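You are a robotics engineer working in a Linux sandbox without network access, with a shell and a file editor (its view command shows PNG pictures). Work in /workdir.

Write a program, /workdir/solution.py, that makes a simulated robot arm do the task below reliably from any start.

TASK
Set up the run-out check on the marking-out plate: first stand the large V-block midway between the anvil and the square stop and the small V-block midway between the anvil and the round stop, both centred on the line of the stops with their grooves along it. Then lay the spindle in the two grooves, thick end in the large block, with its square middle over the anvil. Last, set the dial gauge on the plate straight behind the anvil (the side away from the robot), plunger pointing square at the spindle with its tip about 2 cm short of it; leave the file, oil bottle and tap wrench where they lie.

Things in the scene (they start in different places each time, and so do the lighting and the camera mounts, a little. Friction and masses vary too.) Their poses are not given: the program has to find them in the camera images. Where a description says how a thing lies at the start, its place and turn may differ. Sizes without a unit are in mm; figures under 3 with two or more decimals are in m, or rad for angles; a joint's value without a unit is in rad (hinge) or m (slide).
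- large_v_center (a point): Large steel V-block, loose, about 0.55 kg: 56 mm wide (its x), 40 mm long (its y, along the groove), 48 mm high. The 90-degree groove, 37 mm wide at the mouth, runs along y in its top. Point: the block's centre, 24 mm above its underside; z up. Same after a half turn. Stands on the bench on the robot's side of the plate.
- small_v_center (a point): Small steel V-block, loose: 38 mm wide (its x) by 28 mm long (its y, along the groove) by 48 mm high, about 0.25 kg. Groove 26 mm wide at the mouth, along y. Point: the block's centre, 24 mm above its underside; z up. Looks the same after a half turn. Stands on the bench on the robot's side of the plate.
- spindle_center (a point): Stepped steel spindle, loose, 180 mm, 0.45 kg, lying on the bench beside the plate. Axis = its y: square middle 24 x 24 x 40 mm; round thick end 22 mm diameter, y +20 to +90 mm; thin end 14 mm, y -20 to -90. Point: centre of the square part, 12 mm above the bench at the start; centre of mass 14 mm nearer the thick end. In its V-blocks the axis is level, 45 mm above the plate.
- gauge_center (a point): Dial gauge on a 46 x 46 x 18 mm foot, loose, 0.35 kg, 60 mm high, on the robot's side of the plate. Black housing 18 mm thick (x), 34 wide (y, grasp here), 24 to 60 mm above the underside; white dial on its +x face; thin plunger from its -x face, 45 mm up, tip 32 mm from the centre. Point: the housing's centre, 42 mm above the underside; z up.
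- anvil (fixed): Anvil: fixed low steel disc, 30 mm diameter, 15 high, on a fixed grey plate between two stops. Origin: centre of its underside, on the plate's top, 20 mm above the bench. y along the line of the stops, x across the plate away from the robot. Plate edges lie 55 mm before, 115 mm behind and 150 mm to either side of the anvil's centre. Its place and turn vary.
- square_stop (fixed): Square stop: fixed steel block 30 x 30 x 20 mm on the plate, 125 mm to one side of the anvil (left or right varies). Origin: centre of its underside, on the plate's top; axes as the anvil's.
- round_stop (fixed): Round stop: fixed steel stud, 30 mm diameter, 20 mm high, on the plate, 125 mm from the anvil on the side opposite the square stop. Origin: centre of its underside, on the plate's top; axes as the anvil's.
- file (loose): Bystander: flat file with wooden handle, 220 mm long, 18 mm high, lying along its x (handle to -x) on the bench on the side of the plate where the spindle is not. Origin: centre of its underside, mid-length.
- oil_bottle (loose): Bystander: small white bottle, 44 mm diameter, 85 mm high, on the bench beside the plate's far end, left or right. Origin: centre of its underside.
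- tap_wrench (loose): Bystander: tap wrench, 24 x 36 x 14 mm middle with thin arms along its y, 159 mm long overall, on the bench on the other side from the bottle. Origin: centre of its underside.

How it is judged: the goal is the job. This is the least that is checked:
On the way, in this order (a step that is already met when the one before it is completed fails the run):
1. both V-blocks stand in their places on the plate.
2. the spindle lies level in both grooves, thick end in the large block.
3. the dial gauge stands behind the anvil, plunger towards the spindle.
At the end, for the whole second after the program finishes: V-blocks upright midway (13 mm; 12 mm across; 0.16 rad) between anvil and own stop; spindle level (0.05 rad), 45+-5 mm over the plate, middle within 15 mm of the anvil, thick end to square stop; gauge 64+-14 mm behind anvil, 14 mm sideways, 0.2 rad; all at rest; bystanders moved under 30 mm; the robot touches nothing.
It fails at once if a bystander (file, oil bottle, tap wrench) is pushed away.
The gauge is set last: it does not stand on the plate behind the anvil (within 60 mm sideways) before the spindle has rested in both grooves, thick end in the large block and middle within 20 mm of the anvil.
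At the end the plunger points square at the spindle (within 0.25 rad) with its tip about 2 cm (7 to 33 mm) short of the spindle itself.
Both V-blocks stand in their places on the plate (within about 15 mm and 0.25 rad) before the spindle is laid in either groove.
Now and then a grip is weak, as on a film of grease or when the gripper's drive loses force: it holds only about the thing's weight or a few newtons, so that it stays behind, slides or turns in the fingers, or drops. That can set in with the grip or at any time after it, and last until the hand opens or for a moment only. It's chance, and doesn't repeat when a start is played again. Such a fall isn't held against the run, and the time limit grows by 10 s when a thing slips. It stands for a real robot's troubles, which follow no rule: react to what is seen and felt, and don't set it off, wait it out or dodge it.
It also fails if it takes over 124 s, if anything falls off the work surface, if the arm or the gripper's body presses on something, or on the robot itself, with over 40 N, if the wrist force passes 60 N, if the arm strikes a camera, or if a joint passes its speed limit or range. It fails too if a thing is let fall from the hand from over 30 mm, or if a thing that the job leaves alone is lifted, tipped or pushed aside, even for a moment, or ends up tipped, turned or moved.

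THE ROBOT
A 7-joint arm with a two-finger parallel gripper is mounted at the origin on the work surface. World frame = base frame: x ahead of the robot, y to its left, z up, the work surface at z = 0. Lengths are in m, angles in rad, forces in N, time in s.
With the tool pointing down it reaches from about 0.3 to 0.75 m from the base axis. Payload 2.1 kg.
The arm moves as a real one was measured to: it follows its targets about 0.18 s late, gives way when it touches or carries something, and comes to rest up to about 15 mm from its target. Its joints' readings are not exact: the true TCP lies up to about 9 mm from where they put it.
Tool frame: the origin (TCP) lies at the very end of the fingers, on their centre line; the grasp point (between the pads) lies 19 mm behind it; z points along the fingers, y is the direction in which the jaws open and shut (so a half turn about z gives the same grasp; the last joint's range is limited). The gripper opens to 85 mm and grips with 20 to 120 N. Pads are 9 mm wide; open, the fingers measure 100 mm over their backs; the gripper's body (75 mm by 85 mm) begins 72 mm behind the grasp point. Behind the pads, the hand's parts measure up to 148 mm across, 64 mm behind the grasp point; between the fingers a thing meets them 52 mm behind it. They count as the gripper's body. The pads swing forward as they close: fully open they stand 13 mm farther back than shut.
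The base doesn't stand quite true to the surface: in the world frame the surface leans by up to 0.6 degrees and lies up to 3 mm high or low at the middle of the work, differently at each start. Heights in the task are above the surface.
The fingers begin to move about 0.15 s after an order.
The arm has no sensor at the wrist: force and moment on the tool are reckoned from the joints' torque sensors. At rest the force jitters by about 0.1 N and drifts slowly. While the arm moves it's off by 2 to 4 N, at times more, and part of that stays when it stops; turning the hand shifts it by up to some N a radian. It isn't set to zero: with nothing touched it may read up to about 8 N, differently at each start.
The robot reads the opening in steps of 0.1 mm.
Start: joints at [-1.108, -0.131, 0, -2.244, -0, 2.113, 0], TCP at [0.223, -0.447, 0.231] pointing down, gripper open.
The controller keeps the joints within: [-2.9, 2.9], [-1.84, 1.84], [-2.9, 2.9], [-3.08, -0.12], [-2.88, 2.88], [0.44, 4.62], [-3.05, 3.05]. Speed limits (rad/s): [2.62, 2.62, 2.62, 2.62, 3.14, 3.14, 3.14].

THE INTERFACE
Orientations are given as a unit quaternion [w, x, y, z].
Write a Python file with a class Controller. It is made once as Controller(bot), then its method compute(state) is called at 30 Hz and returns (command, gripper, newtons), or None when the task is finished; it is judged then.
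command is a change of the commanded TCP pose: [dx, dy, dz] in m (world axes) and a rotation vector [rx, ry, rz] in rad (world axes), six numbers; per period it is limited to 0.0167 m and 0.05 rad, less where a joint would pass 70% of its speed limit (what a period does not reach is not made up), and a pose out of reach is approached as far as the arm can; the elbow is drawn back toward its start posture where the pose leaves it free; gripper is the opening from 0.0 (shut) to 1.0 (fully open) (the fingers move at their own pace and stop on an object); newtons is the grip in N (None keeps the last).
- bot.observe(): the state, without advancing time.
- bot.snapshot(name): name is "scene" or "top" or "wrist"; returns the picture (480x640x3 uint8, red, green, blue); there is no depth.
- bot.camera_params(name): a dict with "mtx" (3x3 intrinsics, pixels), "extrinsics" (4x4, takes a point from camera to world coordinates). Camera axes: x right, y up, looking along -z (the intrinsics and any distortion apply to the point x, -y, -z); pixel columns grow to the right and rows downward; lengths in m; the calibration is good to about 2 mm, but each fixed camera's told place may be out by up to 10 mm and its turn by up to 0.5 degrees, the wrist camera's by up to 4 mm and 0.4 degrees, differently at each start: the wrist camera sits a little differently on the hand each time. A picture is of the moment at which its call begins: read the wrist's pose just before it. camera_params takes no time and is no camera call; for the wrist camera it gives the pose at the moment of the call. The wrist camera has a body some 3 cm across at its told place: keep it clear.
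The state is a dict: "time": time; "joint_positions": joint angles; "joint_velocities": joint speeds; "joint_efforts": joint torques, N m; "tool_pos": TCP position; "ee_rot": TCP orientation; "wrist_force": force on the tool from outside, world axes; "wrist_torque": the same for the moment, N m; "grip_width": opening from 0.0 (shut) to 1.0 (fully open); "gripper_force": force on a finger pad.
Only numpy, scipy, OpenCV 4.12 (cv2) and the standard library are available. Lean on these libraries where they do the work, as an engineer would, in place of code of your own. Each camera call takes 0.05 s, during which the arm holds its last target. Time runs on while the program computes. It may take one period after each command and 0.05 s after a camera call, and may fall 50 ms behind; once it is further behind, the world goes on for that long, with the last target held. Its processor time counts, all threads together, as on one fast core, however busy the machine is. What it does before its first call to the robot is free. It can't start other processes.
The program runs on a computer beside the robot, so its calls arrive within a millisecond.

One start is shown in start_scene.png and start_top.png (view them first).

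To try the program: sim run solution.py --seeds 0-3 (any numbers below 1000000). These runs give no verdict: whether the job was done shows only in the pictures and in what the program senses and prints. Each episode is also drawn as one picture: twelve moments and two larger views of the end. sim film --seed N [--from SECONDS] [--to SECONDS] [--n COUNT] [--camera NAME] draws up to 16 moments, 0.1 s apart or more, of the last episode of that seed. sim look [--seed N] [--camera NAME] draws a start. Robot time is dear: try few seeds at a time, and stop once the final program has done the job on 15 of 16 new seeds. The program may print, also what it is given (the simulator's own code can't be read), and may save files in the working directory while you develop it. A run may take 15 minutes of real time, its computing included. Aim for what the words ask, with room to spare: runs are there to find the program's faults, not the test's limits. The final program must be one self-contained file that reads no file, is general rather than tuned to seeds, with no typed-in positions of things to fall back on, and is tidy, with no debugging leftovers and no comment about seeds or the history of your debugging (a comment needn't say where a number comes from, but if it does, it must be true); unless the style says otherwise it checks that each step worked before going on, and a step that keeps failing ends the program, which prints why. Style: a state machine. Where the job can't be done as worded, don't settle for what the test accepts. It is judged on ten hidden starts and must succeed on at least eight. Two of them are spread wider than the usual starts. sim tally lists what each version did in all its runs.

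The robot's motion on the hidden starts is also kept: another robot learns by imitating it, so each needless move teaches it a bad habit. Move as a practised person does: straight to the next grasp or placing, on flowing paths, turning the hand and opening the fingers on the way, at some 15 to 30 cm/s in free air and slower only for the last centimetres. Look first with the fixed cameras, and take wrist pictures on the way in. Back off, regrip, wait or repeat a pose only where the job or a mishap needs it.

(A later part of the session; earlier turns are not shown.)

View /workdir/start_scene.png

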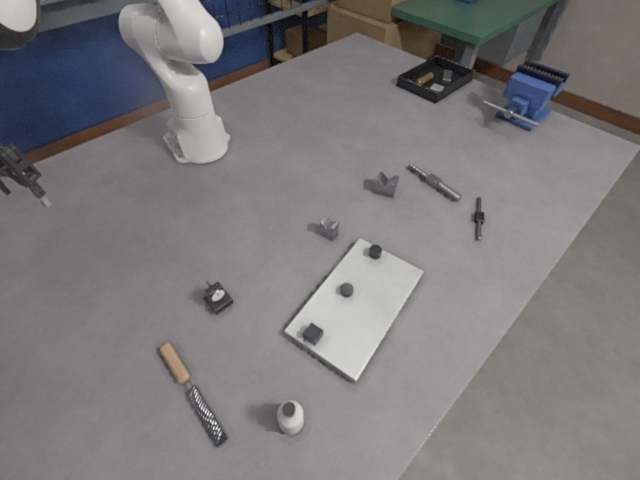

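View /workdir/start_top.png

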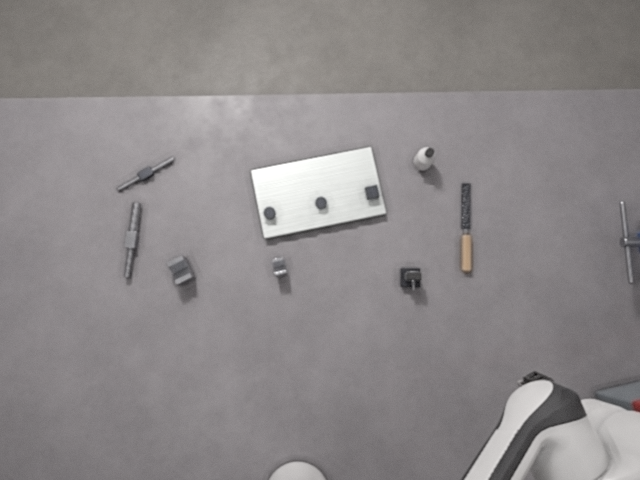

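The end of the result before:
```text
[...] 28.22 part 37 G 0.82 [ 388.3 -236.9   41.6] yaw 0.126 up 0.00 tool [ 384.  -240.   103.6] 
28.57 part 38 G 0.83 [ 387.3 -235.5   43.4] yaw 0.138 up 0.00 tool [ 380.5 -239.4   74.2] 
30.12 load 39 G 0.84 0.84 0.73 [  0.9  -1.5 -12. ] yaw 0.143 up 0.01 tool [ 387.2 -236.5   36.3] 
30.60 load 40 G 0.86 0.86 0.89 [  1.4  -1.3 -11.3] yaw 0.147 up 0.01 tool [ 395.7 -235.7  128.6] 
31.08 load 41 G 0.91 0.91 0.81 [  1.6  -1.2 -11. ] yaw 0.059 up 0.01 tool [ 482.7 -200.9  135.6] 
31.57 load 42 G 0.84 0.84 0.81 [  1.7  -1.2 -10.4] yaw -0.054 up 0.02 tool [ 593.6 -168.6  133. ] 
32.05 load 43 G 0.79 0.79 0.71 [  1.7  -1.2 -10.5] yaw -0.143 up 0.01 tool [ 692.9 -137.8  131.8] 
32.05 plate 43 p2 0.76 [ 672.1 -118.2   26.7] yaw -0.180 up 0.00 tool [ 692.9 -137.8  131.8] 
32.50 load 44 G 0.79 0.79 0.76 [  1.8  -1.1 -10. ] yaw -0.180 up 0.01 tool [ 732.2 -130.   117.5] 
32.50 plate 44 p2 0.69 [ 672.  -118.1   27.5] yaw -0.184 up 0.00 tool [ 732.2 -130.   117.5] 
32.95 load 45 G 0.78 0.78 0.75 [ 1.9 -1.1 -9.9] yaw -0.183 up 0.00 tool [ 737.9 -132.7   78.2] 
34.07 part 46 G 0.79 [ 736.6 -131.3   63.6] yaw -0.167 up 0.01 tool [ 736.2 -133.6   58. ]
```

View /workdir/pics/film_36_0.png

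View /workdir/m.png

View /workdir/v.png

```bash
cd /workdir; python3 show.py 0 l 7.6 9.3; python3 show.py 1 n 0 17;  python3 show.py 1 l 27 31 2
```

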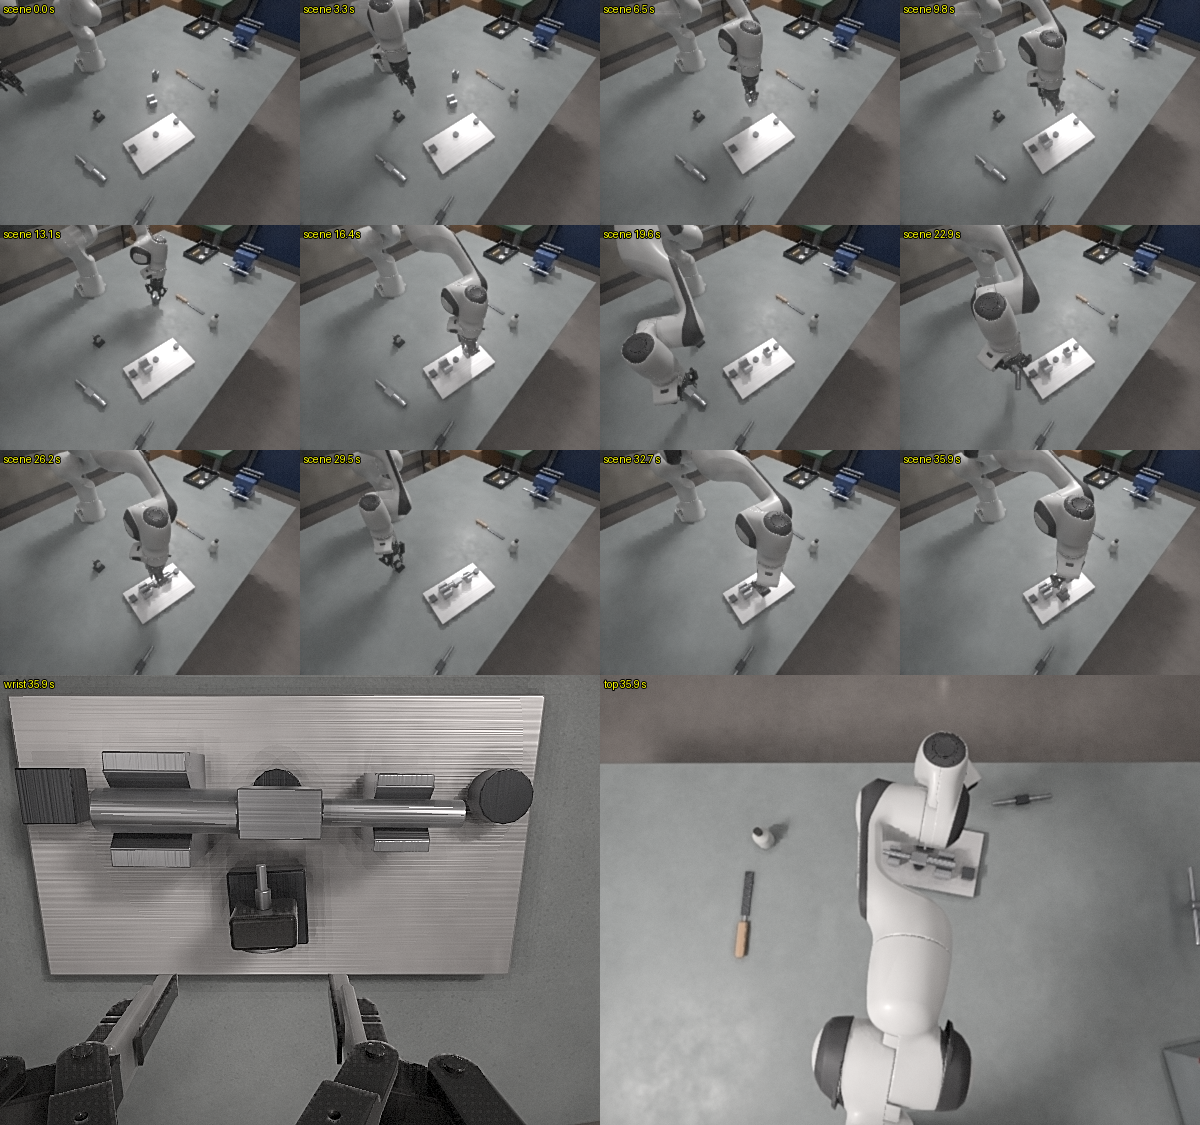

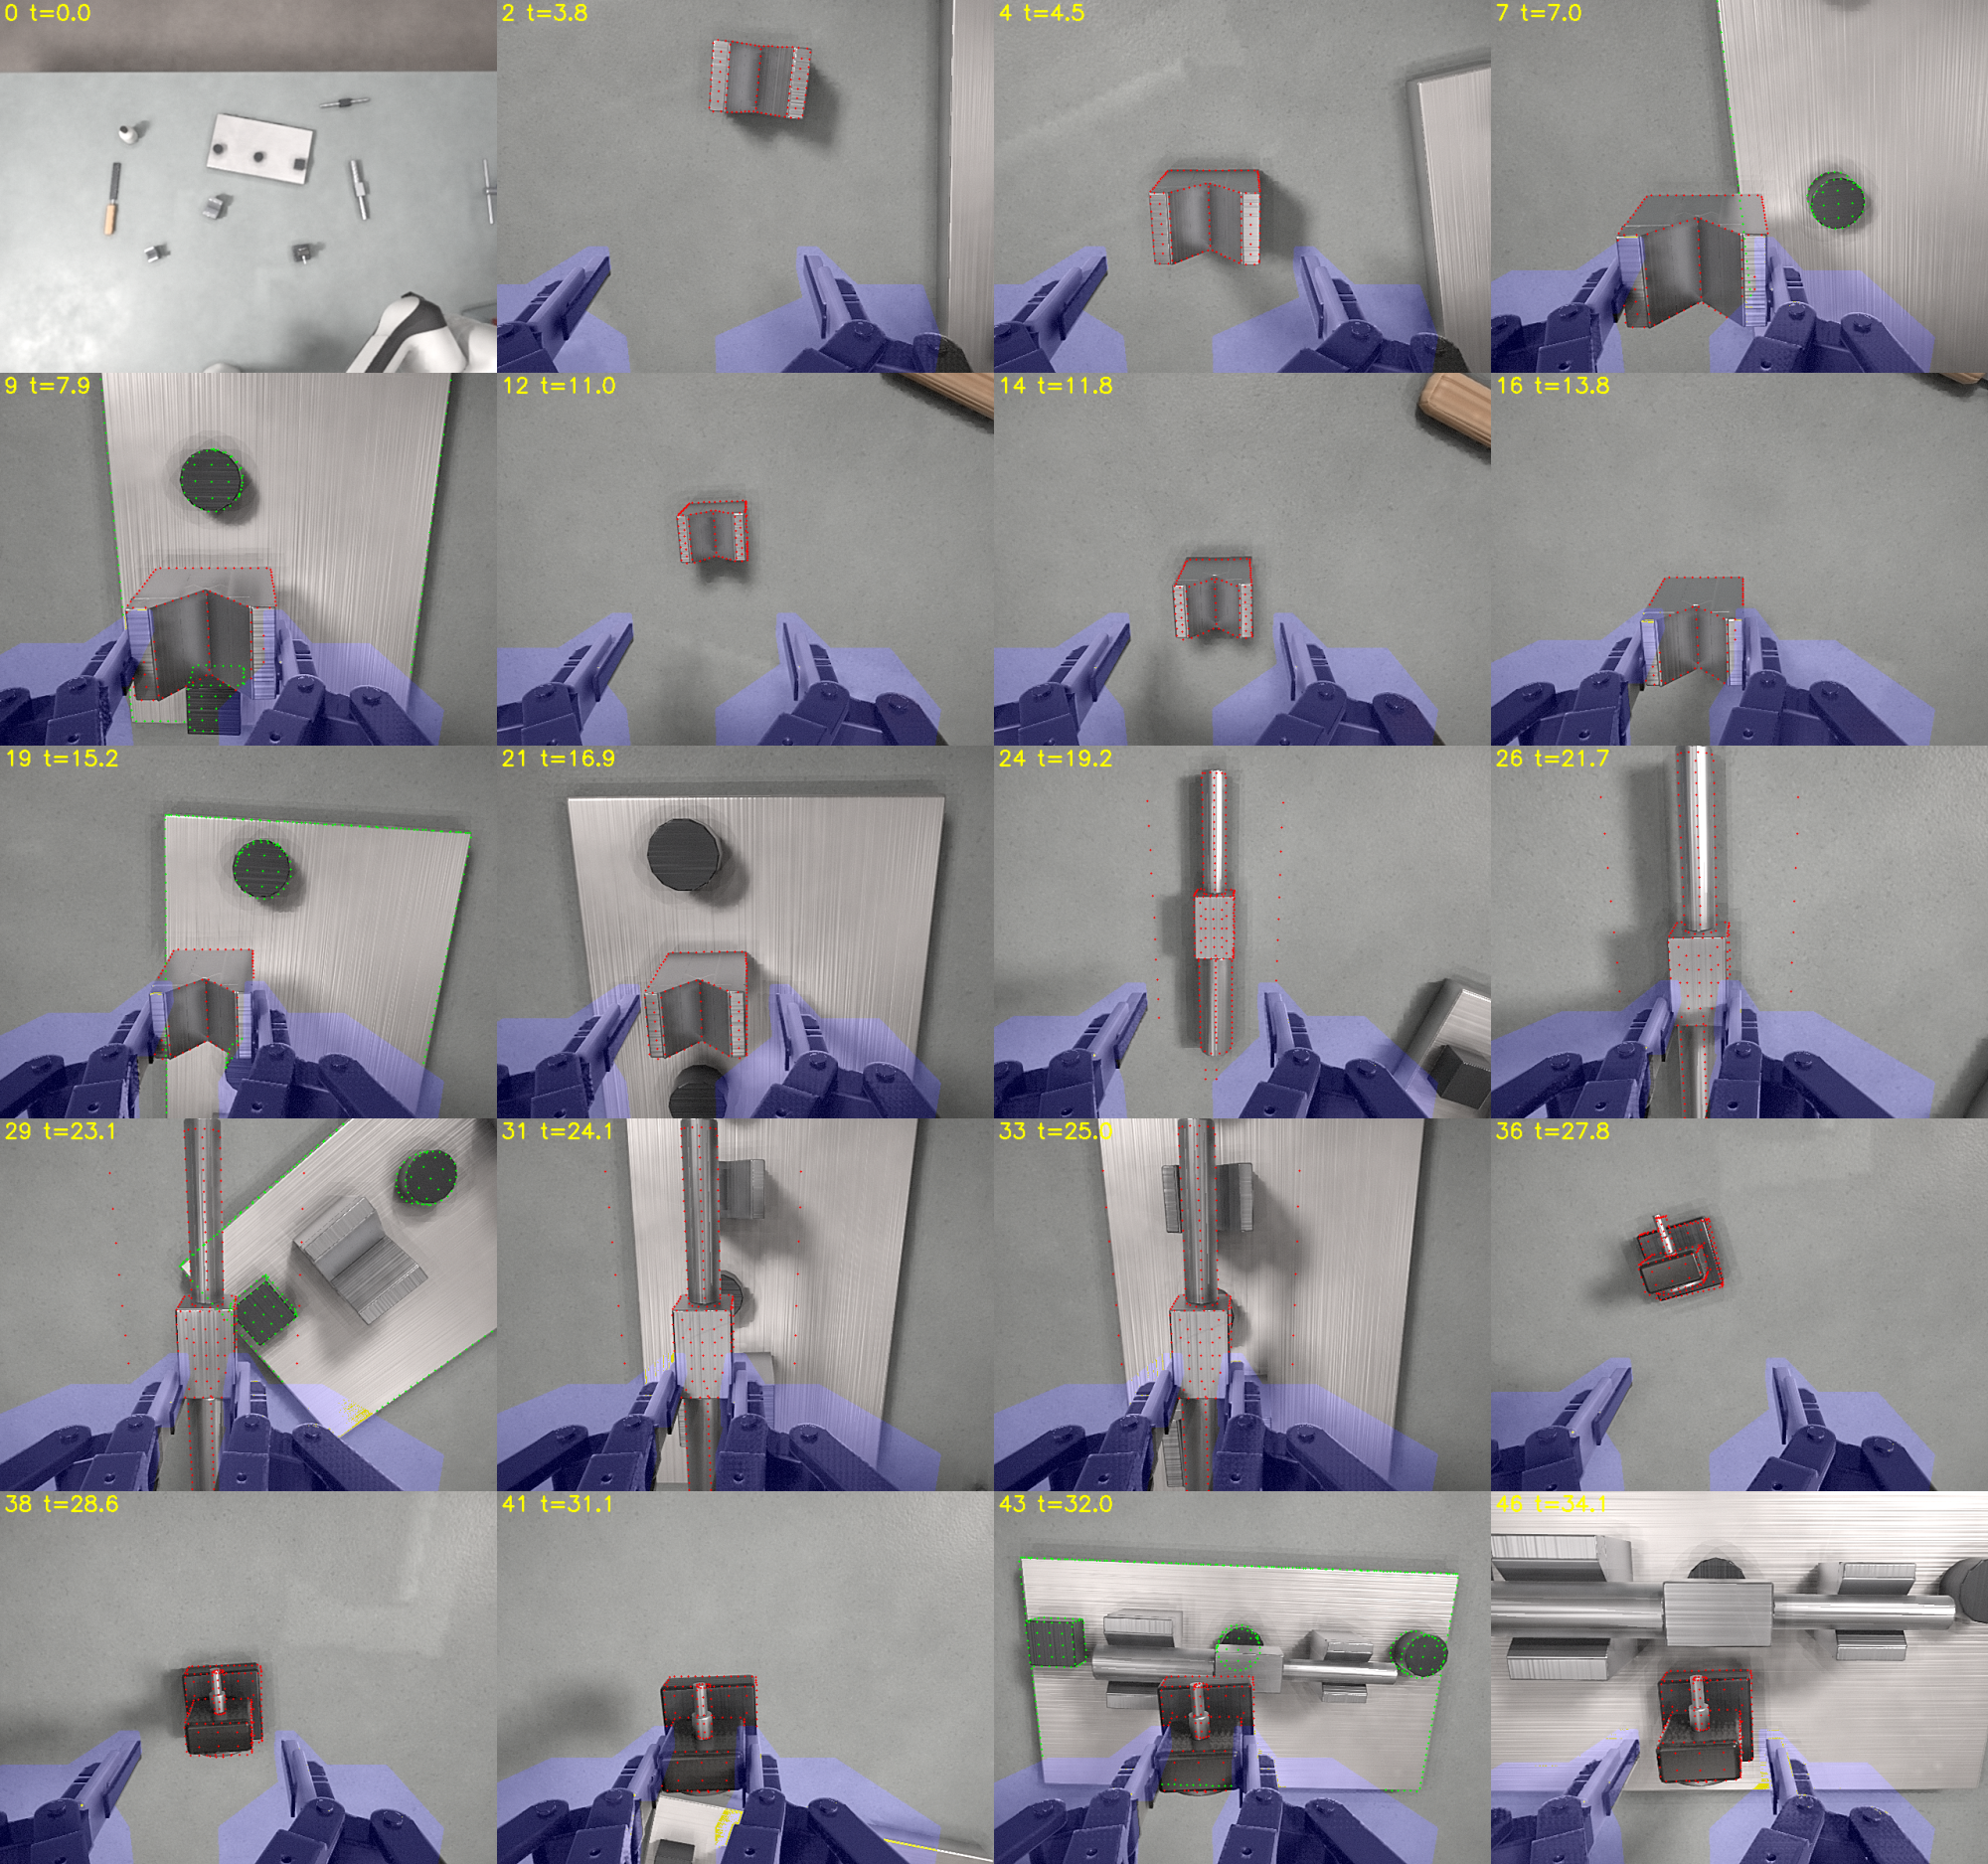

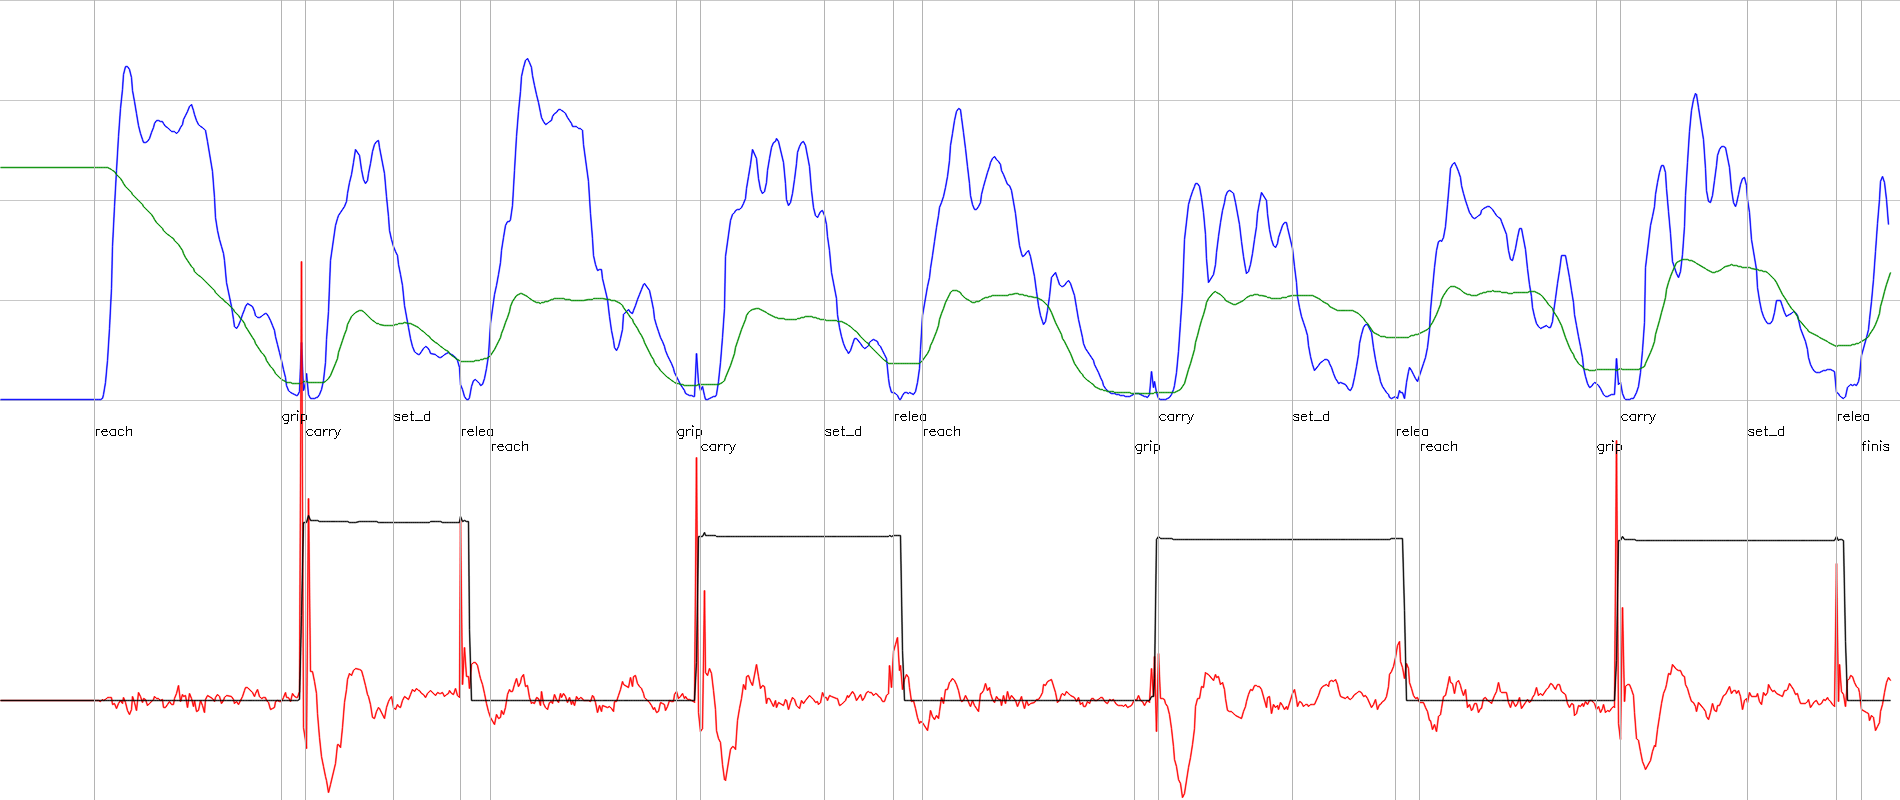

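```text
7.62 set_down [ 659.5 -176.4   73.7] lead [ 657.4 -179.6   55.4] trim [11.9  0.1  5.8] F [ 6.1  1.  -7.5] push 1.2 w 53.5 g 89 cpu 0
7.65 set_down [ 660.3 -176.9   72.5] lead [ 657.4 -179.6   52.9] trim [11.8 -0.1  5.9] F [ 6.3  0.7 -7.4] push 1.0 w 53.5 g 89 cpu 0
7.68 set_down [ 660.9 -177.2   71.1] lead [ 657.4 -179.6   50.8] trim [11.6 -0.2  6. ] F [ 6.   1.  -7.3] push 1.0 w 53.5 g 89 cpu 0
7.72 set_down [ 661.1 -177.5   69.6] lead [ 657.4 -179.6   49. ] trim [11.4 -0.4  6.1] F [ 6.6  1.  -7.6] push 0.7 w 53.5 g 89 cpu 0
7.75 set_down [ 660.9 -177.7   68. ] lead [ 657.4 -179.6   47.4] trim [11.3 -0.5  6.3] F [ 6.6  0.9 -7.8] push 0.5 w 53.5 g 89 cpu 1
7.78 set_down [ 660.5 -177.8   66.4] lead [ 657.4 -179.6   46. ] trim [11.2 -0.6  6.5] F [ 6.8  1.4 -8. ] push 0.3 w 53.5 g 89 cpu 1
7.82 set_down [ 659.8 -178.    64.7] lead [ 657.4 -179.6   44.9] trim [11.1 -0.7  6.7] F [ 6.4  0.5 -7.5] push 0.6 w 53.5 g 89 cpu 0
7.85 set_down [ 659.1 -178.1   63.1] lead [ 657.4 -179.6   43.8] trim [11.  -0.8  6.8] F [ 6.6  0.5 -7.3] push 0.8 w 53.5 g 89 cpu 0
7.88 set_down [ 658.6 -178.3   61.6] lead [ 657.4 -179.6   42.8] trim [11.  -0.9  7. ] F [ 6.2  0.3 -6.9] push 0.9 w 53.5 g 89 cpu 64
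7.97 set_down [ 658.4 -179.    57.8] lead [ 657.4 -179.6   40.8] trim [10.8 -1.   7.1] F [ 5.8  0.  -7.4] push 0.4 w 53.5 g 89 cpu 1
8.00 set_down [ 658.5 -179.3   56.4] lead [ 657.4 -179.6   39.8] trim [10.7 -1.   7.1] F [ 5.7  0.4 -7. ] push 0.8 w 53.5 g 89 cpu 1
8.03 set_down [ 658.7 -179.6   55. ] lead [ 657.4 -179.6   38.8] trim [10.6 -1.   7. ] F [ 5.7  0.3 -7.1] push 0.6 w 53.5 g 89 cpu 0
8.07 set_down [ 659.  -179.9   53.6] lead [ 657.4 -179.5   37.8] trim [10.5 -1.   6.9] F [ 5.7  0.5 -6.9] push 0.7 w 53.5 g 89 cpu 0
8.10 set_down [ 659.5 -180.1   52.3] lead [ 657.4 -179.5   36.8] trim [10.3 -1.   6.7] F [ 6.2  1.1 -6.8] push 0.8 w 53.5 g 89 cpu 2
8.13 set_down [ 659.9 -180.3   50.9] lead [ 657.4 -179.5   35.8] trim [10.1 -0.9  6.5] F [ 5.8  0.5 -7.1] push 0.4 w 53.5 g 89 cpu 0
8.17 set_down [ 660.4 -180.5   49.5] lead [ 657.3 -179.5   34.8] trim [ 9.9 -0.8  6.4] F [ 5.5  0.4 -6.9] push 0.5 w 53.5 g 89 cpu 0
8.20 set_down [ 660.8 -180.6   48. ] lead [ 657.3 -179.5   33.8] trim [ 9.6 -0.7  6.4] F [ 5.7  0.1 -6.7] push 0.7 w 53.5 g 89 cpu 0
8.23 set_down [ 661.2 -180.7   46.5] lead [ 657.3 -179.5   32.8] trim [ 9.3 -0.6  6.3] F [ 5.2 -0.2 -6.4] push 0.9 w 53.5 g 89 cpu 0
8.27 set_down [ 661.4 -180.7   44.9] lead [ 657.3 -179.5   31.8] trim [ 8.9 -0.5  6.3] F [ 4.8  0.1 -6.7] push 0.6 w 53.5 g 89 cpu 0
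8.30 set_down [ 661.6 -180.7   43.4] lead [ 657.3 -179.5   30.8] trim [ 8.6 -0.5  6.3] F [ 5.2 -0.1 -6.6] push 0.6 w 53.5 g 89 cpu 1
8.33 set_down [ 661.8 -180.6   42. ] lead [ 657.3 -179.5   29.8] trim [ 8.2 -0.4  6.3] F [ 5.2 -0.8 -6. ] push 1.1 w 53.5 g 89 cpu 0
8.37 set_down [ 661.8 -180.5   40.6] lead [ 657.3 -179.5   28.8] trim [ 7.9 -0.3  6.3] F [ 5.4 -0.8 -6.6] push 0.4 w 53.5 g 89 cpu 0
8.40 set_down [ 661.7 -180.4   39.2] lead [ 657.3 -179.5   27.8] trim [ 7.5 -0.2  6.3] F [ 4.8 -0.3 -6.7] push 0.3 w 53.5 g 89 cpu 0
8.43 release [ 661.7 -180.2   38.2] lead [ 661.7 -180.2   38.2] trim [ 7.5 -0.2  6.3] F [-0.4  1.8 11.1] push 18.0 w 53.5 g 92 cpu 0
8.47 release [ 662.2 -180.1   38.3] lead [ 661.7 -180.2   38.2] trim [ 7.5 -0.2  6.3] F [ 5.3 -0.6 -5.3] push 1.6 w 53.5 g 89 cpu 1
8.50 release [ 662.6 -180.1   38.2] lead [ 661.7 -180.2   38.2] trim [ 7.5 -0.2  6.3] F [ 3.5  0.3 -1.7] push 5.2 w 53.5 g 90 cpu 0
8.53 release [ 662.7 -180.    38.3] lead [ 661.7 -180.2   38.2] trim [ 7.5 -0.2  6.3] F [ 5.  -0.5 -4.5] push 2.4 w 53.5 g 89 cpu 0
8.57 release [ 662.7 -180.    38.3] lead [ 661.7 -180.2   38.2] trim [ 7.5 -0.2  6.3] F [ 5.  -0.4 -4.4] push 2.3 w 53.5 g 89 cpu 0
8.60 release [ 662.7 -180.    38.3] lead [ 661.7 -180.2   38.2] trim [ 7.5 -0.2  6.3] F [ 4.9 -0.4 -5.6] push 1.1 w 54.8 g 35 cpu 0
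8.63 release [ 662.7 -180.    38.2] lead [ 661.7 -180.2   44.2] trim [ 7.4 -0.2  6.3] F [ 5.  -0.5 -3.2] push 3.5 w 59.3 g 0 cpu 0
8.67 release [ 663.  -180.    38.6] lead [ 661.7 -180.2   50.2] trim [ 7.3 -0.3  6.3] F [ 4.5 -0.4 -2.9] push 3.7 w 64.3 g 0 cpu 1
8.70 release [ 663.4 -180.1   39. ] lead [ 661.7 -180.2   56.2] trim [ 7.2 -0.3  6.2] F [ 4.8 -0.1 -2.8] push 3.8 w 69.3 g 0 cpu 0
8.73 release [ 663.9 -180.2   39.5] lead [ 661.7 -180.2   62.2] trim [ 7.  -0.3  6.1] F [ 5.2 -0.1 -3.1] push 3.4 w 74.2 g 0 cpu 0
8.77 release [ 664.2 -180.3   39.9] lead [ 661.7 -180.2   68.2] trim [ 6.8 -0.2  5.9] F [ 5.1 -0.1 -3.6] push 2.6 w 78.2 g 0 cpu 0
8.80 release [ 664.6 -180.5   40.3] lead [ 661.7 -180.2   74.2] trim [ 6.6 -0.2  5.8] F [ 5.2 -0.1 -3.7] push 2.1 w 78.9 g 0 cpu 0
8.83 release [ 664.8 -180.6   40.7] lead [ 661.7 -180.2   80.2] trim [ 6.3 -0.2  5.6] F [ 4.9  0.1 -3.9] push 1.5 w 79.1 g 0 cpu 0
8.87 release [ 665.  -180.8   41.2] lead [ 661.7 -180.2   86.2] trim [ 6.  -0.1  5.3] F [ 4.9  0.3 -4.3] push 0.6 w 79.1 g 0 cpu 0
8.90 release [ 665.3 -180.9   41.9] lead [ 661.7 -180.2   92.2] trim [ 5.7 -0.1  5.1] F [ 4.7  0.2 -4.8] push -0.3 w 79.1 g 0 cpu 0
8.93 release [ 665.7 -181.    42.9] lead [ 661.7 -180.2   98.2] trim [5.4 0.  4.8] F [ 4.6  0.1 -5. ] push -1.2 w 79.1 g 0 cpu 0
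8.97 reach [ 665.9 -181.1   44.3] lead [ 656.2 -172.7  100.2] trim [5.1 0.1 4.6] F [ 4.6 -0.6 -5.2] push -1.8 w 79.1 g 0 cpu 33
9.05 reach [ 666.  -181.3   50.7] lead [ 645.1 -157.7  100.2] trim [4.3 0.3 4.7] F [ 4.4 -0.8 -6.1] push -2.5 w 79.1 g 0 cpu 0
9.08 reach [ 666.1 -181.3   54.2] lead [ 639.5 -150.2  100.2] trim [4.  0.4 4.8] F [ 4.3 -0.8 -5.1] push -1.5 w 79.1 g 0 cpu 0
9.12 reach [ 666.1 -181.3   58. ] lead [ 633.9 -142.7  100.2] trim [3.6 0.4 5.1] F [ 5.  -0.7 -5.6] push -1.8 w 79.1 g 0 cpu 0
9.15 reach [ 666.  -181.3   62.2] lead [ 628.3 -135.2  100.2] trim [3.3 0.5 5.6] F [ 5.6  0.2 -5.6] push -1.8 w 79.1 g 0 cpu 1
9.18 reach [ 665.8 -181.1   66.8] lead [ 622.8 -127.7  100.2] trim [2.9 0.6 6.2] F [ 5.6 -0.4 -4.8] push -1.0 w 79.1 g 0 cpu 0
9.22 reach [ 665.4 -180.8   71.7] lead [ 617.2 -120.2  100.2] trim [2.6 0.7 6.5] F [ 5.2 -0.9 -5.2] push -1.4 w 79.1 g 0 cpu 0
9.25 reach [ 665.  -180.1   77.1] lead [ 611.6 -112.7  100.2] trim [2.3 0.7 6.6] F [ 5.2 -0.8 -4.8] push -0.8 w 79.1 g 0 cpu 1
9.28 reach [ 664.7 -179.    82.8] lead [ 606.1 -105.2  100.2] trim [2.  0.7 6.6] F [ 5.9 -1.2 -4. ] push 0.5 w 79.1 g 0 cpu 0
2.71 part 2 L 0.78 [ 370.3 -258.5   21.7] yaw 0.257 up 0.00 tool [ 311.9 -312.7  145.3] 
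3.06 part 3 L 0.81 [ 371.9 -258.8   23.8] yaw 0.259 up 0.00 tool [ 342.9 -261.   116.3] 
3.41 part 4 L 0.76 [ 372.2 -258.    24.8] yaw 0.255 up 0.00 tool [ 363.5 -252.1   85.8] 
3.76 part 5 L 0.75 [ 372.6 -257.    25.7] yaw 0.254 up 0.00 tool [ 370.8 -257.3   56.8] 
5.21 load 6 L 0.65 0.65 0.43 [ -2.4   2.4 -11.6] yaw 0.254 up 0.01 tool [ 372.2 -258.2   21.4] 
5.69 load 7 L 0.73 0.73 0.74 [ -2.5   2.3 -12.1] yaw 0.260 up 0.01 tool [ 392.5 -234.3   99.1] 
6.14 load 8 L 0.73 0.73 0.74 [ -2.4   2.3 -11.9] yaw 0.240 up 0.00 tool [ 442.9 -140.2   93.8] 
6.59 load 9 L 0.74 0.74 0.77 [ -2.5   2.4 -11.8] yaw 0.217 up 0.01 tool [506.  -57.5  93.7] 
7.08 load 10 L 0.75 0.75 0.77 [ -2.5   2.4 -11.8] yaw 0.202 up 0.01 tool [569.2  35.4  93.8] 
7.08 plate 10 p1 0.40 [666.1  97.7  19.1] yaw 0.191 up 0.00 tool [569.2  35.4  93.8] 
7.53 load 11 L 0.74 0.74 0.74 [ -2.4   2.5 -11.7] yaw 0.186 up 0.01 tool [624.1 114.1  92.2] 
7.53 plate 11 p1 0.38 [674.1  91.9  18. ] yaw 0.179 up 0.00 tool [624.1 114.1  92.2] 
8.01 load 12 L 0.74 0.74 0.76 [ -2.4   2.5 -11.6] yaw 0.179 up 0.01 tool [648.5 145.9  78.7] 
8.01 plate 12 p1 0.60 [664.5  97.   16.5] yaw 0.191 up 0.00 tool [648.5 145.9  78.7] 
8.49 load 13 L 0.69 0.69 0.72 [ -2.6   2.5 -11.8] yaw 0.182 up 0.01 tool [652.  147.6  43.6] 
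8.49 plate 13 p1 0.64 [662.9  98.2  15.4] yaw 0.188 up 0.00 tool [652.  147.6  43.6] 
9.68 part 14 L 0.76 [653.8 155.1  48.6] yaw 0.162 up 0.02 tool [659.5 152.8  38. ] 
10.06 part 15 L 0.83 [654.  153.3  47. ] yaw 0.160 up 0.03 tool [660.4 153.2  85.5] 
10.41 part 16 L 0.85 [654.  153.4  46.9] yaw 0.160 up 0.02 tool [653.9 154.5  81.4] 
11.82 load 17 L 0.76 0.76 0.45 [-1.2  2.6 -8. ] yaw 0.162 up 0.02 tool [654.3 153.7  44.9] 
11.82 plate 17 p1 0.65 [662.6  98.1  15.4] yaw 0.188 up 0.00 tool [654.3 153.7  44.9] 
12.28 load 18 L 0.74 0.74 0.72 [-1.1  2.7 -7.8] yaw 0.187 up 0.00 tool [646.4 158.8  69.4] 
12.28 plate 18 p1 0.67 [664.3  97.1  16.9] yaw 0.190 up 0.00 tool [646.4 158.8  69.4] 
13.06 part 19 L 0.79 [645.  159.9  49.8] yaw 0.192 up 0.03 tool [648.4 159.4  44.2] 
13.41 part 20 L 0.81 [645.8 158.3  47.9] yaw 0.194 up 0.02 tool [647.  158.2  81.8] 
14.93 load 21 L 0.74 0.74 0.53 [-0.4  2.6 -9.4] yaw 0.194 up 0.02 tool [647.1 158.5  44.8] 
14.93 plate 21 p1 0.62 [663.6  98.2  17.2] yaw 0.188 up 0.00 tool [647.1 158.5  44.8] 
15.41 load 22 L 0.73 0.73 0.74 [-0.1  2.6 -9. ] yaw 0.189 up 0.01 tool [643.7 157.2  55.9] 
15.41 plate 22 p1 0.59 [663.5  97.9  17.4] yaw 0.186 up 0.00 tool [643.7 157.2  55.9] 
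16.36 part 23 L 0.78 [651.3 159.7  47.8] yaw 0.187 up 0.02 tool [658.  160.6  41.9] 
27.04 grip [611.2 379.9   4. ] lead [610.  381.7   2.9] trim [ 6.9  5.3 -1.6] F [ 2.2  3.7 -0.1] push -0.5 w 54.0 g 0 cpu 0
27.11 grip [611.2 380.3   3.5] lead [610.  381.7   2.9] trim [ 6.7  5.6 -1.7] F [ 2.2  3.1 -0.3] push -0.8 w 48.1 g 0 cpu 0
27.18 grip [612.3 379.5   4.4] lead [610.  381.7   2.9] trim [ 6.5  5.8 -1.8] F [1.8 2.4 0.1] push -0.4 w 38.2 g 0 cpu 0
27.24 grip [612.9 380.8   5.4] lead [610.  381.7   2.9] trim [ 6.   6.  -2.2] F [ 1.8  4.2 -0.6] push -1.0 w 28.2 g 0 cpu 0
27.31 grip [613.1 381.9   6.1] lead [610.  381.7   2.9] trim [ 6.   6.  -2.2] F [ 2.3  2.9 -3.2] push -3.2 w 20.0 g 81 cpu 0
27.38 carry [613.2 382.    6.1] lead [610.  381.7  14.9] trim [ 5.5  5.9 -2.7] F [0.8 2.3 1.6] push 1.6 w 20.0 g 81 cpu 1
27.44 carry [613.2 382.1   6. ] lead [610.  381.7  26.9] trim [ 4.9  5.8 -3.3] F [0.3 1.9 3.5] push 3.9 w 20.0 g 81 cpu 0
27.51 carry [613.2 382.1   6. ] lead [610.  381.7  38.9] trim [ 4.4  5.8 -3.8] F [0.5 1.7 3.4] push 3.8 w 20.0 g 81 cpu 0
27.57 carry [613.2 382.1   6.1] lead [610.  381.7  51. ] trim [ 3.8  5.7 -4.3] F [0.7 2.  1.3] push 1.6 w 20.0 g 81 cpu 1
27.64 carry [613.3 382.1   6.3] lead [610.  381.7  63. ] trim [ 3.3  5.6 -4.6] F [ 1.6  2.6 -2.8] push -3.5 w 20.0 g 81 cpu 0
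27.71 carry [613.2 382.4   6.5] lead [610.  381.7  75. ] trim [ 2.7  5.5 -4.4] F [ 2.   3.2 -7.1] push -9.1 w 20.0 g 80 cpu 0
27.77 carry [612.8 383.    7.7] lead [610.  381.7  87. ] trim [ 2.3  5.3 -2.9] F [ 2.1  3.5 -8. ] push -9.9 w 20.0 g 80 cpu 0
27.89 carry [612.2 383.9  18.2] lead [610.  381.7 102.5] trim [1.7 4.8 1.6] F [ 2.5  4.6 -9.8] push -11.3 w 20.0 g 80 cpu 1
27.96 carry [612.5 384.4  29.1] lead [612.8 368.6 102.5] trim [1.3 4.4 5.1] F [ 2.1  4.8 -7.9] push -9.3 w 20.0 g 80 cpu 0
28.02 carry [612.9 384.6  42.6] lead [615.5 355.5 102.5] trim [0.8 3.9 8.5] F [ 2.4  3.7 -8.4] push -6.7 w 20.0 g 80 cpu 0
28.09 carry [613.2 384.3  58.5] lead [618.3 342.4 102.5] trim [ 0.3  3.5 10.5] F [ 2.8  4.3 -8. ] push -1.7 w 20.0 g 80 cpu 0
28.16 carry [613.5 383.2  75.5] lead [621.1 329.3 102.5] trim [-0.3  3.1 11. ] F [ 2.1  4.9 -6.9] push 0.6 w 20.0 g 80 cpu 2
28.23 carry [614.2 380.7  91.2] lead [623.9 316.2 102.5] trim [-0.9  2.9 10.8] F [ 2.4  4.3 -6.3] push 1.8 w 20.0 g 80 cpu 0
28.29 put_back [615.9 376.5 103. ] lead [615.8 376.8  99. ] trim [-1.2  2.8 10.4] F [ 1.8  5.6 -4.2] push 4.1 w 20.0 g 80 cpu 41
28.41 put_back [620.8 362.6 110.9] lead [615.5 377.4  87.1] trim [-2.2  5.5  8.6] F [ 1.1  4.8 -4.8] push 3.6 w 20.0 g 80 cpu 0
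28.48 put_back [623.  354.9 109.9] lead [615.2 377.9  79.1] trim [-3.3  8.9  7.4] F [ 3.1  2.2 -4.6] push 3.3 w 20.0 g 80 cpu 1
28.54 put_back [622.5 353.9 107.3] lead [615.  378.4  71.1] trim [-4.5 12.7  6.5] F [ 2.9  0.4 -4.9] push 2.2 w 20.0 g 80 cpu 0
28.61 put_back [617.9 360.3 103.4] lead [614.8 378.8  63.1] trim [-5.1 15.8  6.2] F [ 4.4  1.  -5. ] push 1.2 w 20.0 g 80 cpu 0
28.68 put_back [611.3 371.5  98.1] lead [614.6 379.3  55.1] trim [-4.6 17.1  6.4] F [ 2.6  2.9 -5.3] push -0.6 w 20.0 g 80 cpu 0
28.74 put_back [604.9 383.3  91.6] lead [614.3 379.7  47.1] trim [-3.  16.5  6.8] F [ 1.8  4.8 -5.5] push -1.0 w 20.0 g 80 cpu 0
28.81 put_back [600.7 391.9  84.1] lead [614.1 380.2  39.1] trim [-0.7 14.4  7.2] F [ 1.4  5.1 -4.5] push -0.1 w 20.0 g 80 cpu 0
28.88 put_back [599.8 395.1  76.1] lead [613.9 380.6  31.3] trim [ 1.9 11.6  7.4] F [ 0.2  7.2 -5.1] push -0.6 w 20.0 g 80 cpu 0
28.94 put_back [602.2 392.9  67.9] lead [613.7 381.   25. ] trim [4.1 9.  7.7] F [ 1.1  6.7 -5.5] push -0.6 w 20.0 g 80 cpu 0
29.01 put_back [606.6 387.2  59.6] lead [613.6 381.2  20.3] trim [5.7 7.4 8. ] F [ 2.1  5.8 -4.1] push 0.8 w 20.0 g 80 cpu 0
29.07 put_back [611.1 381.   51.5] lead [613.5 381.4  16.8] trim [6.5 6.8 8.3] F [ 2.4  4.6 -4.5] push 0.4 w 20.0 g 80 cpu 0
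29.14 put_back [614.3 376.4  43.6] lead [613.4 381.6  14. ] trim [6.6 7.2 8.6] F [ 3.1  4.3 -5.4] push -0.3 w 20.0 g 80 cpu 0
29.21 put_back [615.7 374.5  36.3] lead [613.3 381.7  11.3] trim [6.4 8.1 8.9] F [ 2.8  3.  -5.2] push -0.1 w 20.0 g 80 cpu 0
29.27 put_back [615.4 375.   29.6] lead [613.3 381.9   8.7] trim [6.1 9.1 9.1] F [ 2.3  3.5 -4.6] push 0.5 w 20.0 g 80 cpu 1
29.34 put_back [614.3 376.8  24. ] lead [613.2 382.    6.1] trim [5.9 9.9 9.3] F [ 1.2  2.9 -4.8] push 0.3 w 20.0 g 80 cpu 2
29.41 put_back [613.1 378.9  19.4] lead [613.2 382.    6.1] trim [ 6.  10.3  9.4] F [ 2.   3.5 -5.5] push -0.4 w 20.0 g 80 cpu 0
29.48 put_back [611.9 381.   15.9] lead [613.2 382.    6.1] trim [ 6.2 10.5  9.5] F [ 2.2  4.  -4.9] push 0.3 w 20.0 g 80 cpu 1
29.54 put_back [611.2 382.6  13.3] lead [613.2 382.    6.1] trim [ 6.5 10.4  9.6] F [ 2.8  3.8 -4.1] push 0.8 w 20.0 g 80 cpu 1
29.61 put_back [611.  383.4  11.3] lead [613.2 382.    6.1] trim [ 6.9 10.1  9.6] F [ 2.4  3.8 -4.3] push 0.8 w 20.0 g 80 cpu 0
29.68 put_back [611.3 383.7   9.9] lead [613.2 382.    6.1] trim [7.3 9.8 9.4] F [ 2.5  3.8 -4.5] push 0.7 w 20.0 g 80 cpu 0
29.74 put_back [611.7 383.4   8.8] lead [611.7 383.4   8.8] trim [7.4 9.7 9.2] F [ 1.8  3.6 -4.8] push 0.0 w 20.0 g 80 cpu 1
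29.81 put_back [612.3 383.    8.1] lead [611.7 383.4   8.8] trim [7.4 9.7 9.2] F [ 1.6  3.5 -4.9] push -0.3 w 20.0 g 80 cpu 0
29.88 put_back [612.5 382.9   8. ] lead [611.7 383.4   8.8] trim [7.4 9.7 9.2] F [ 1.5  3.2 -5.4] push -0.8 w 20.0 g 80 cpu 0
29.94 put_back [612.7 383.4   8.4] lead [611.7 383.4   8.8] trim [7.4 9.7 9.2] F [ 1.   3.3 -1.2] push 3.2 w 26.0 g 0 cpu 0
30.06 reach [616.  386.2  12.4] lead [611.2 381.7   8.1] trim [6.6 9.2 8.6] F [ 0.7  2.7 -0.5] push 3.9 w 43.3 g 0 cpu 2
30.12 reach [617.7 387.5  14.4] lead [610.9 380.3   5.1] trim [5.6 8.5 7.8] F [ 0.9  3.5 -0.4] push 4.3 w 47.9 g 0 cpu 0
30.19 reach [618.1 388.   15.1] lead [610.8 380.    4.3] trim [4.6 7.8 6.7] F [ 0.7  3.3 -0.9] push 3.7 w 49.4 g 0 cpu 2
30.26 reach [618.  388.1  15.1] lead [610.8 380.    4.3] trim [3.5 7.  5.7] F [ 0.8  3.6 -1.5] push 3.1 w 53.9 g 0 cpu 0
30.32 reach [618.  388.1  15.1] lead [610.8 380.    4.3] trim [2.4 6.2 4.7] F [ 0.8  3.9 -1.5] push 1.6 w 54.0 g 0 cpu 0
30.39 reach [618.  387.6  14.6] lead [610.8 380.    4.3] trim [1.4 5.3 3.6] F [ 1.2  4.8 -0.7] push 0.6 w 54.0 g 0 cpu 2
30.46 reach [617.5 386.5  13.5] lead [610.8 380.    4.3] trim [0.3 4.5 2.6] F [ 2.5  5.3 -0.6] push 0.6 w 54.0 g 0 cpu 0
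30.52 reach [616.5 385.   11.7] lead [610.8 380.    4.3] trim [-0.7  3.8  1.6] F [ 2.8  5.5 -0.1] push 1.1 w 54.0 g 0 cpu 0
30.59 reach [615.2 383.5   9.8] lead [610.8 380.    4.3] trim [-1.4  3.2  0.7] F [ 2.7  5.  -0.4] push 0.5 w 54.0 g 0 cpu 0
30.66 reach [613.9 382.2   8. ] lead [610.8 380.    4.3] trim [-2.   2.8  0. ] F [ 2.8  5.1 -0.4] push 0.4 w 54.0 g 0 cpu 0
30.73 grip [612.8 381.2   6.7] lead [610.8 380.    4.3] trim [-2.4  2.6 -0.4] F [ 3.   5.3 -0.5] push 0.3 w 54.0 g 0 cpu 1
30.79 grip [612.  380.7   5.8] lead [610.8 380.    4.3] trim [-2.6  2.4 -0.7] F [ 3.   5.1 -0.2] push 0.5 w 54.0 g 0 cpu 0
30.86 grip [611.6 380.6   5.4] lead [610.8 380.    4.3] trim [-2.8  2.3 -0.9] F [3.4 5.1 0. ] push 0.6 w 54.0 g 0 cpu 1
30.93 grip [611.5 380.7   5.3] lead [610.8 380.    4.3] trim [-2.9  2.2 -1.1] F [ 3.4  4.9 -0.3] push 0.2 w 48.1 g 0 cpu 2
30.99 grip [611.5 380.9   5.2] lead [610.8 380.    4.3] trim [-3.   2.1 -1.2] F [ 3.3  4.6 -0.1] push 0.3 w 38.2 g 0 cpu 0
```

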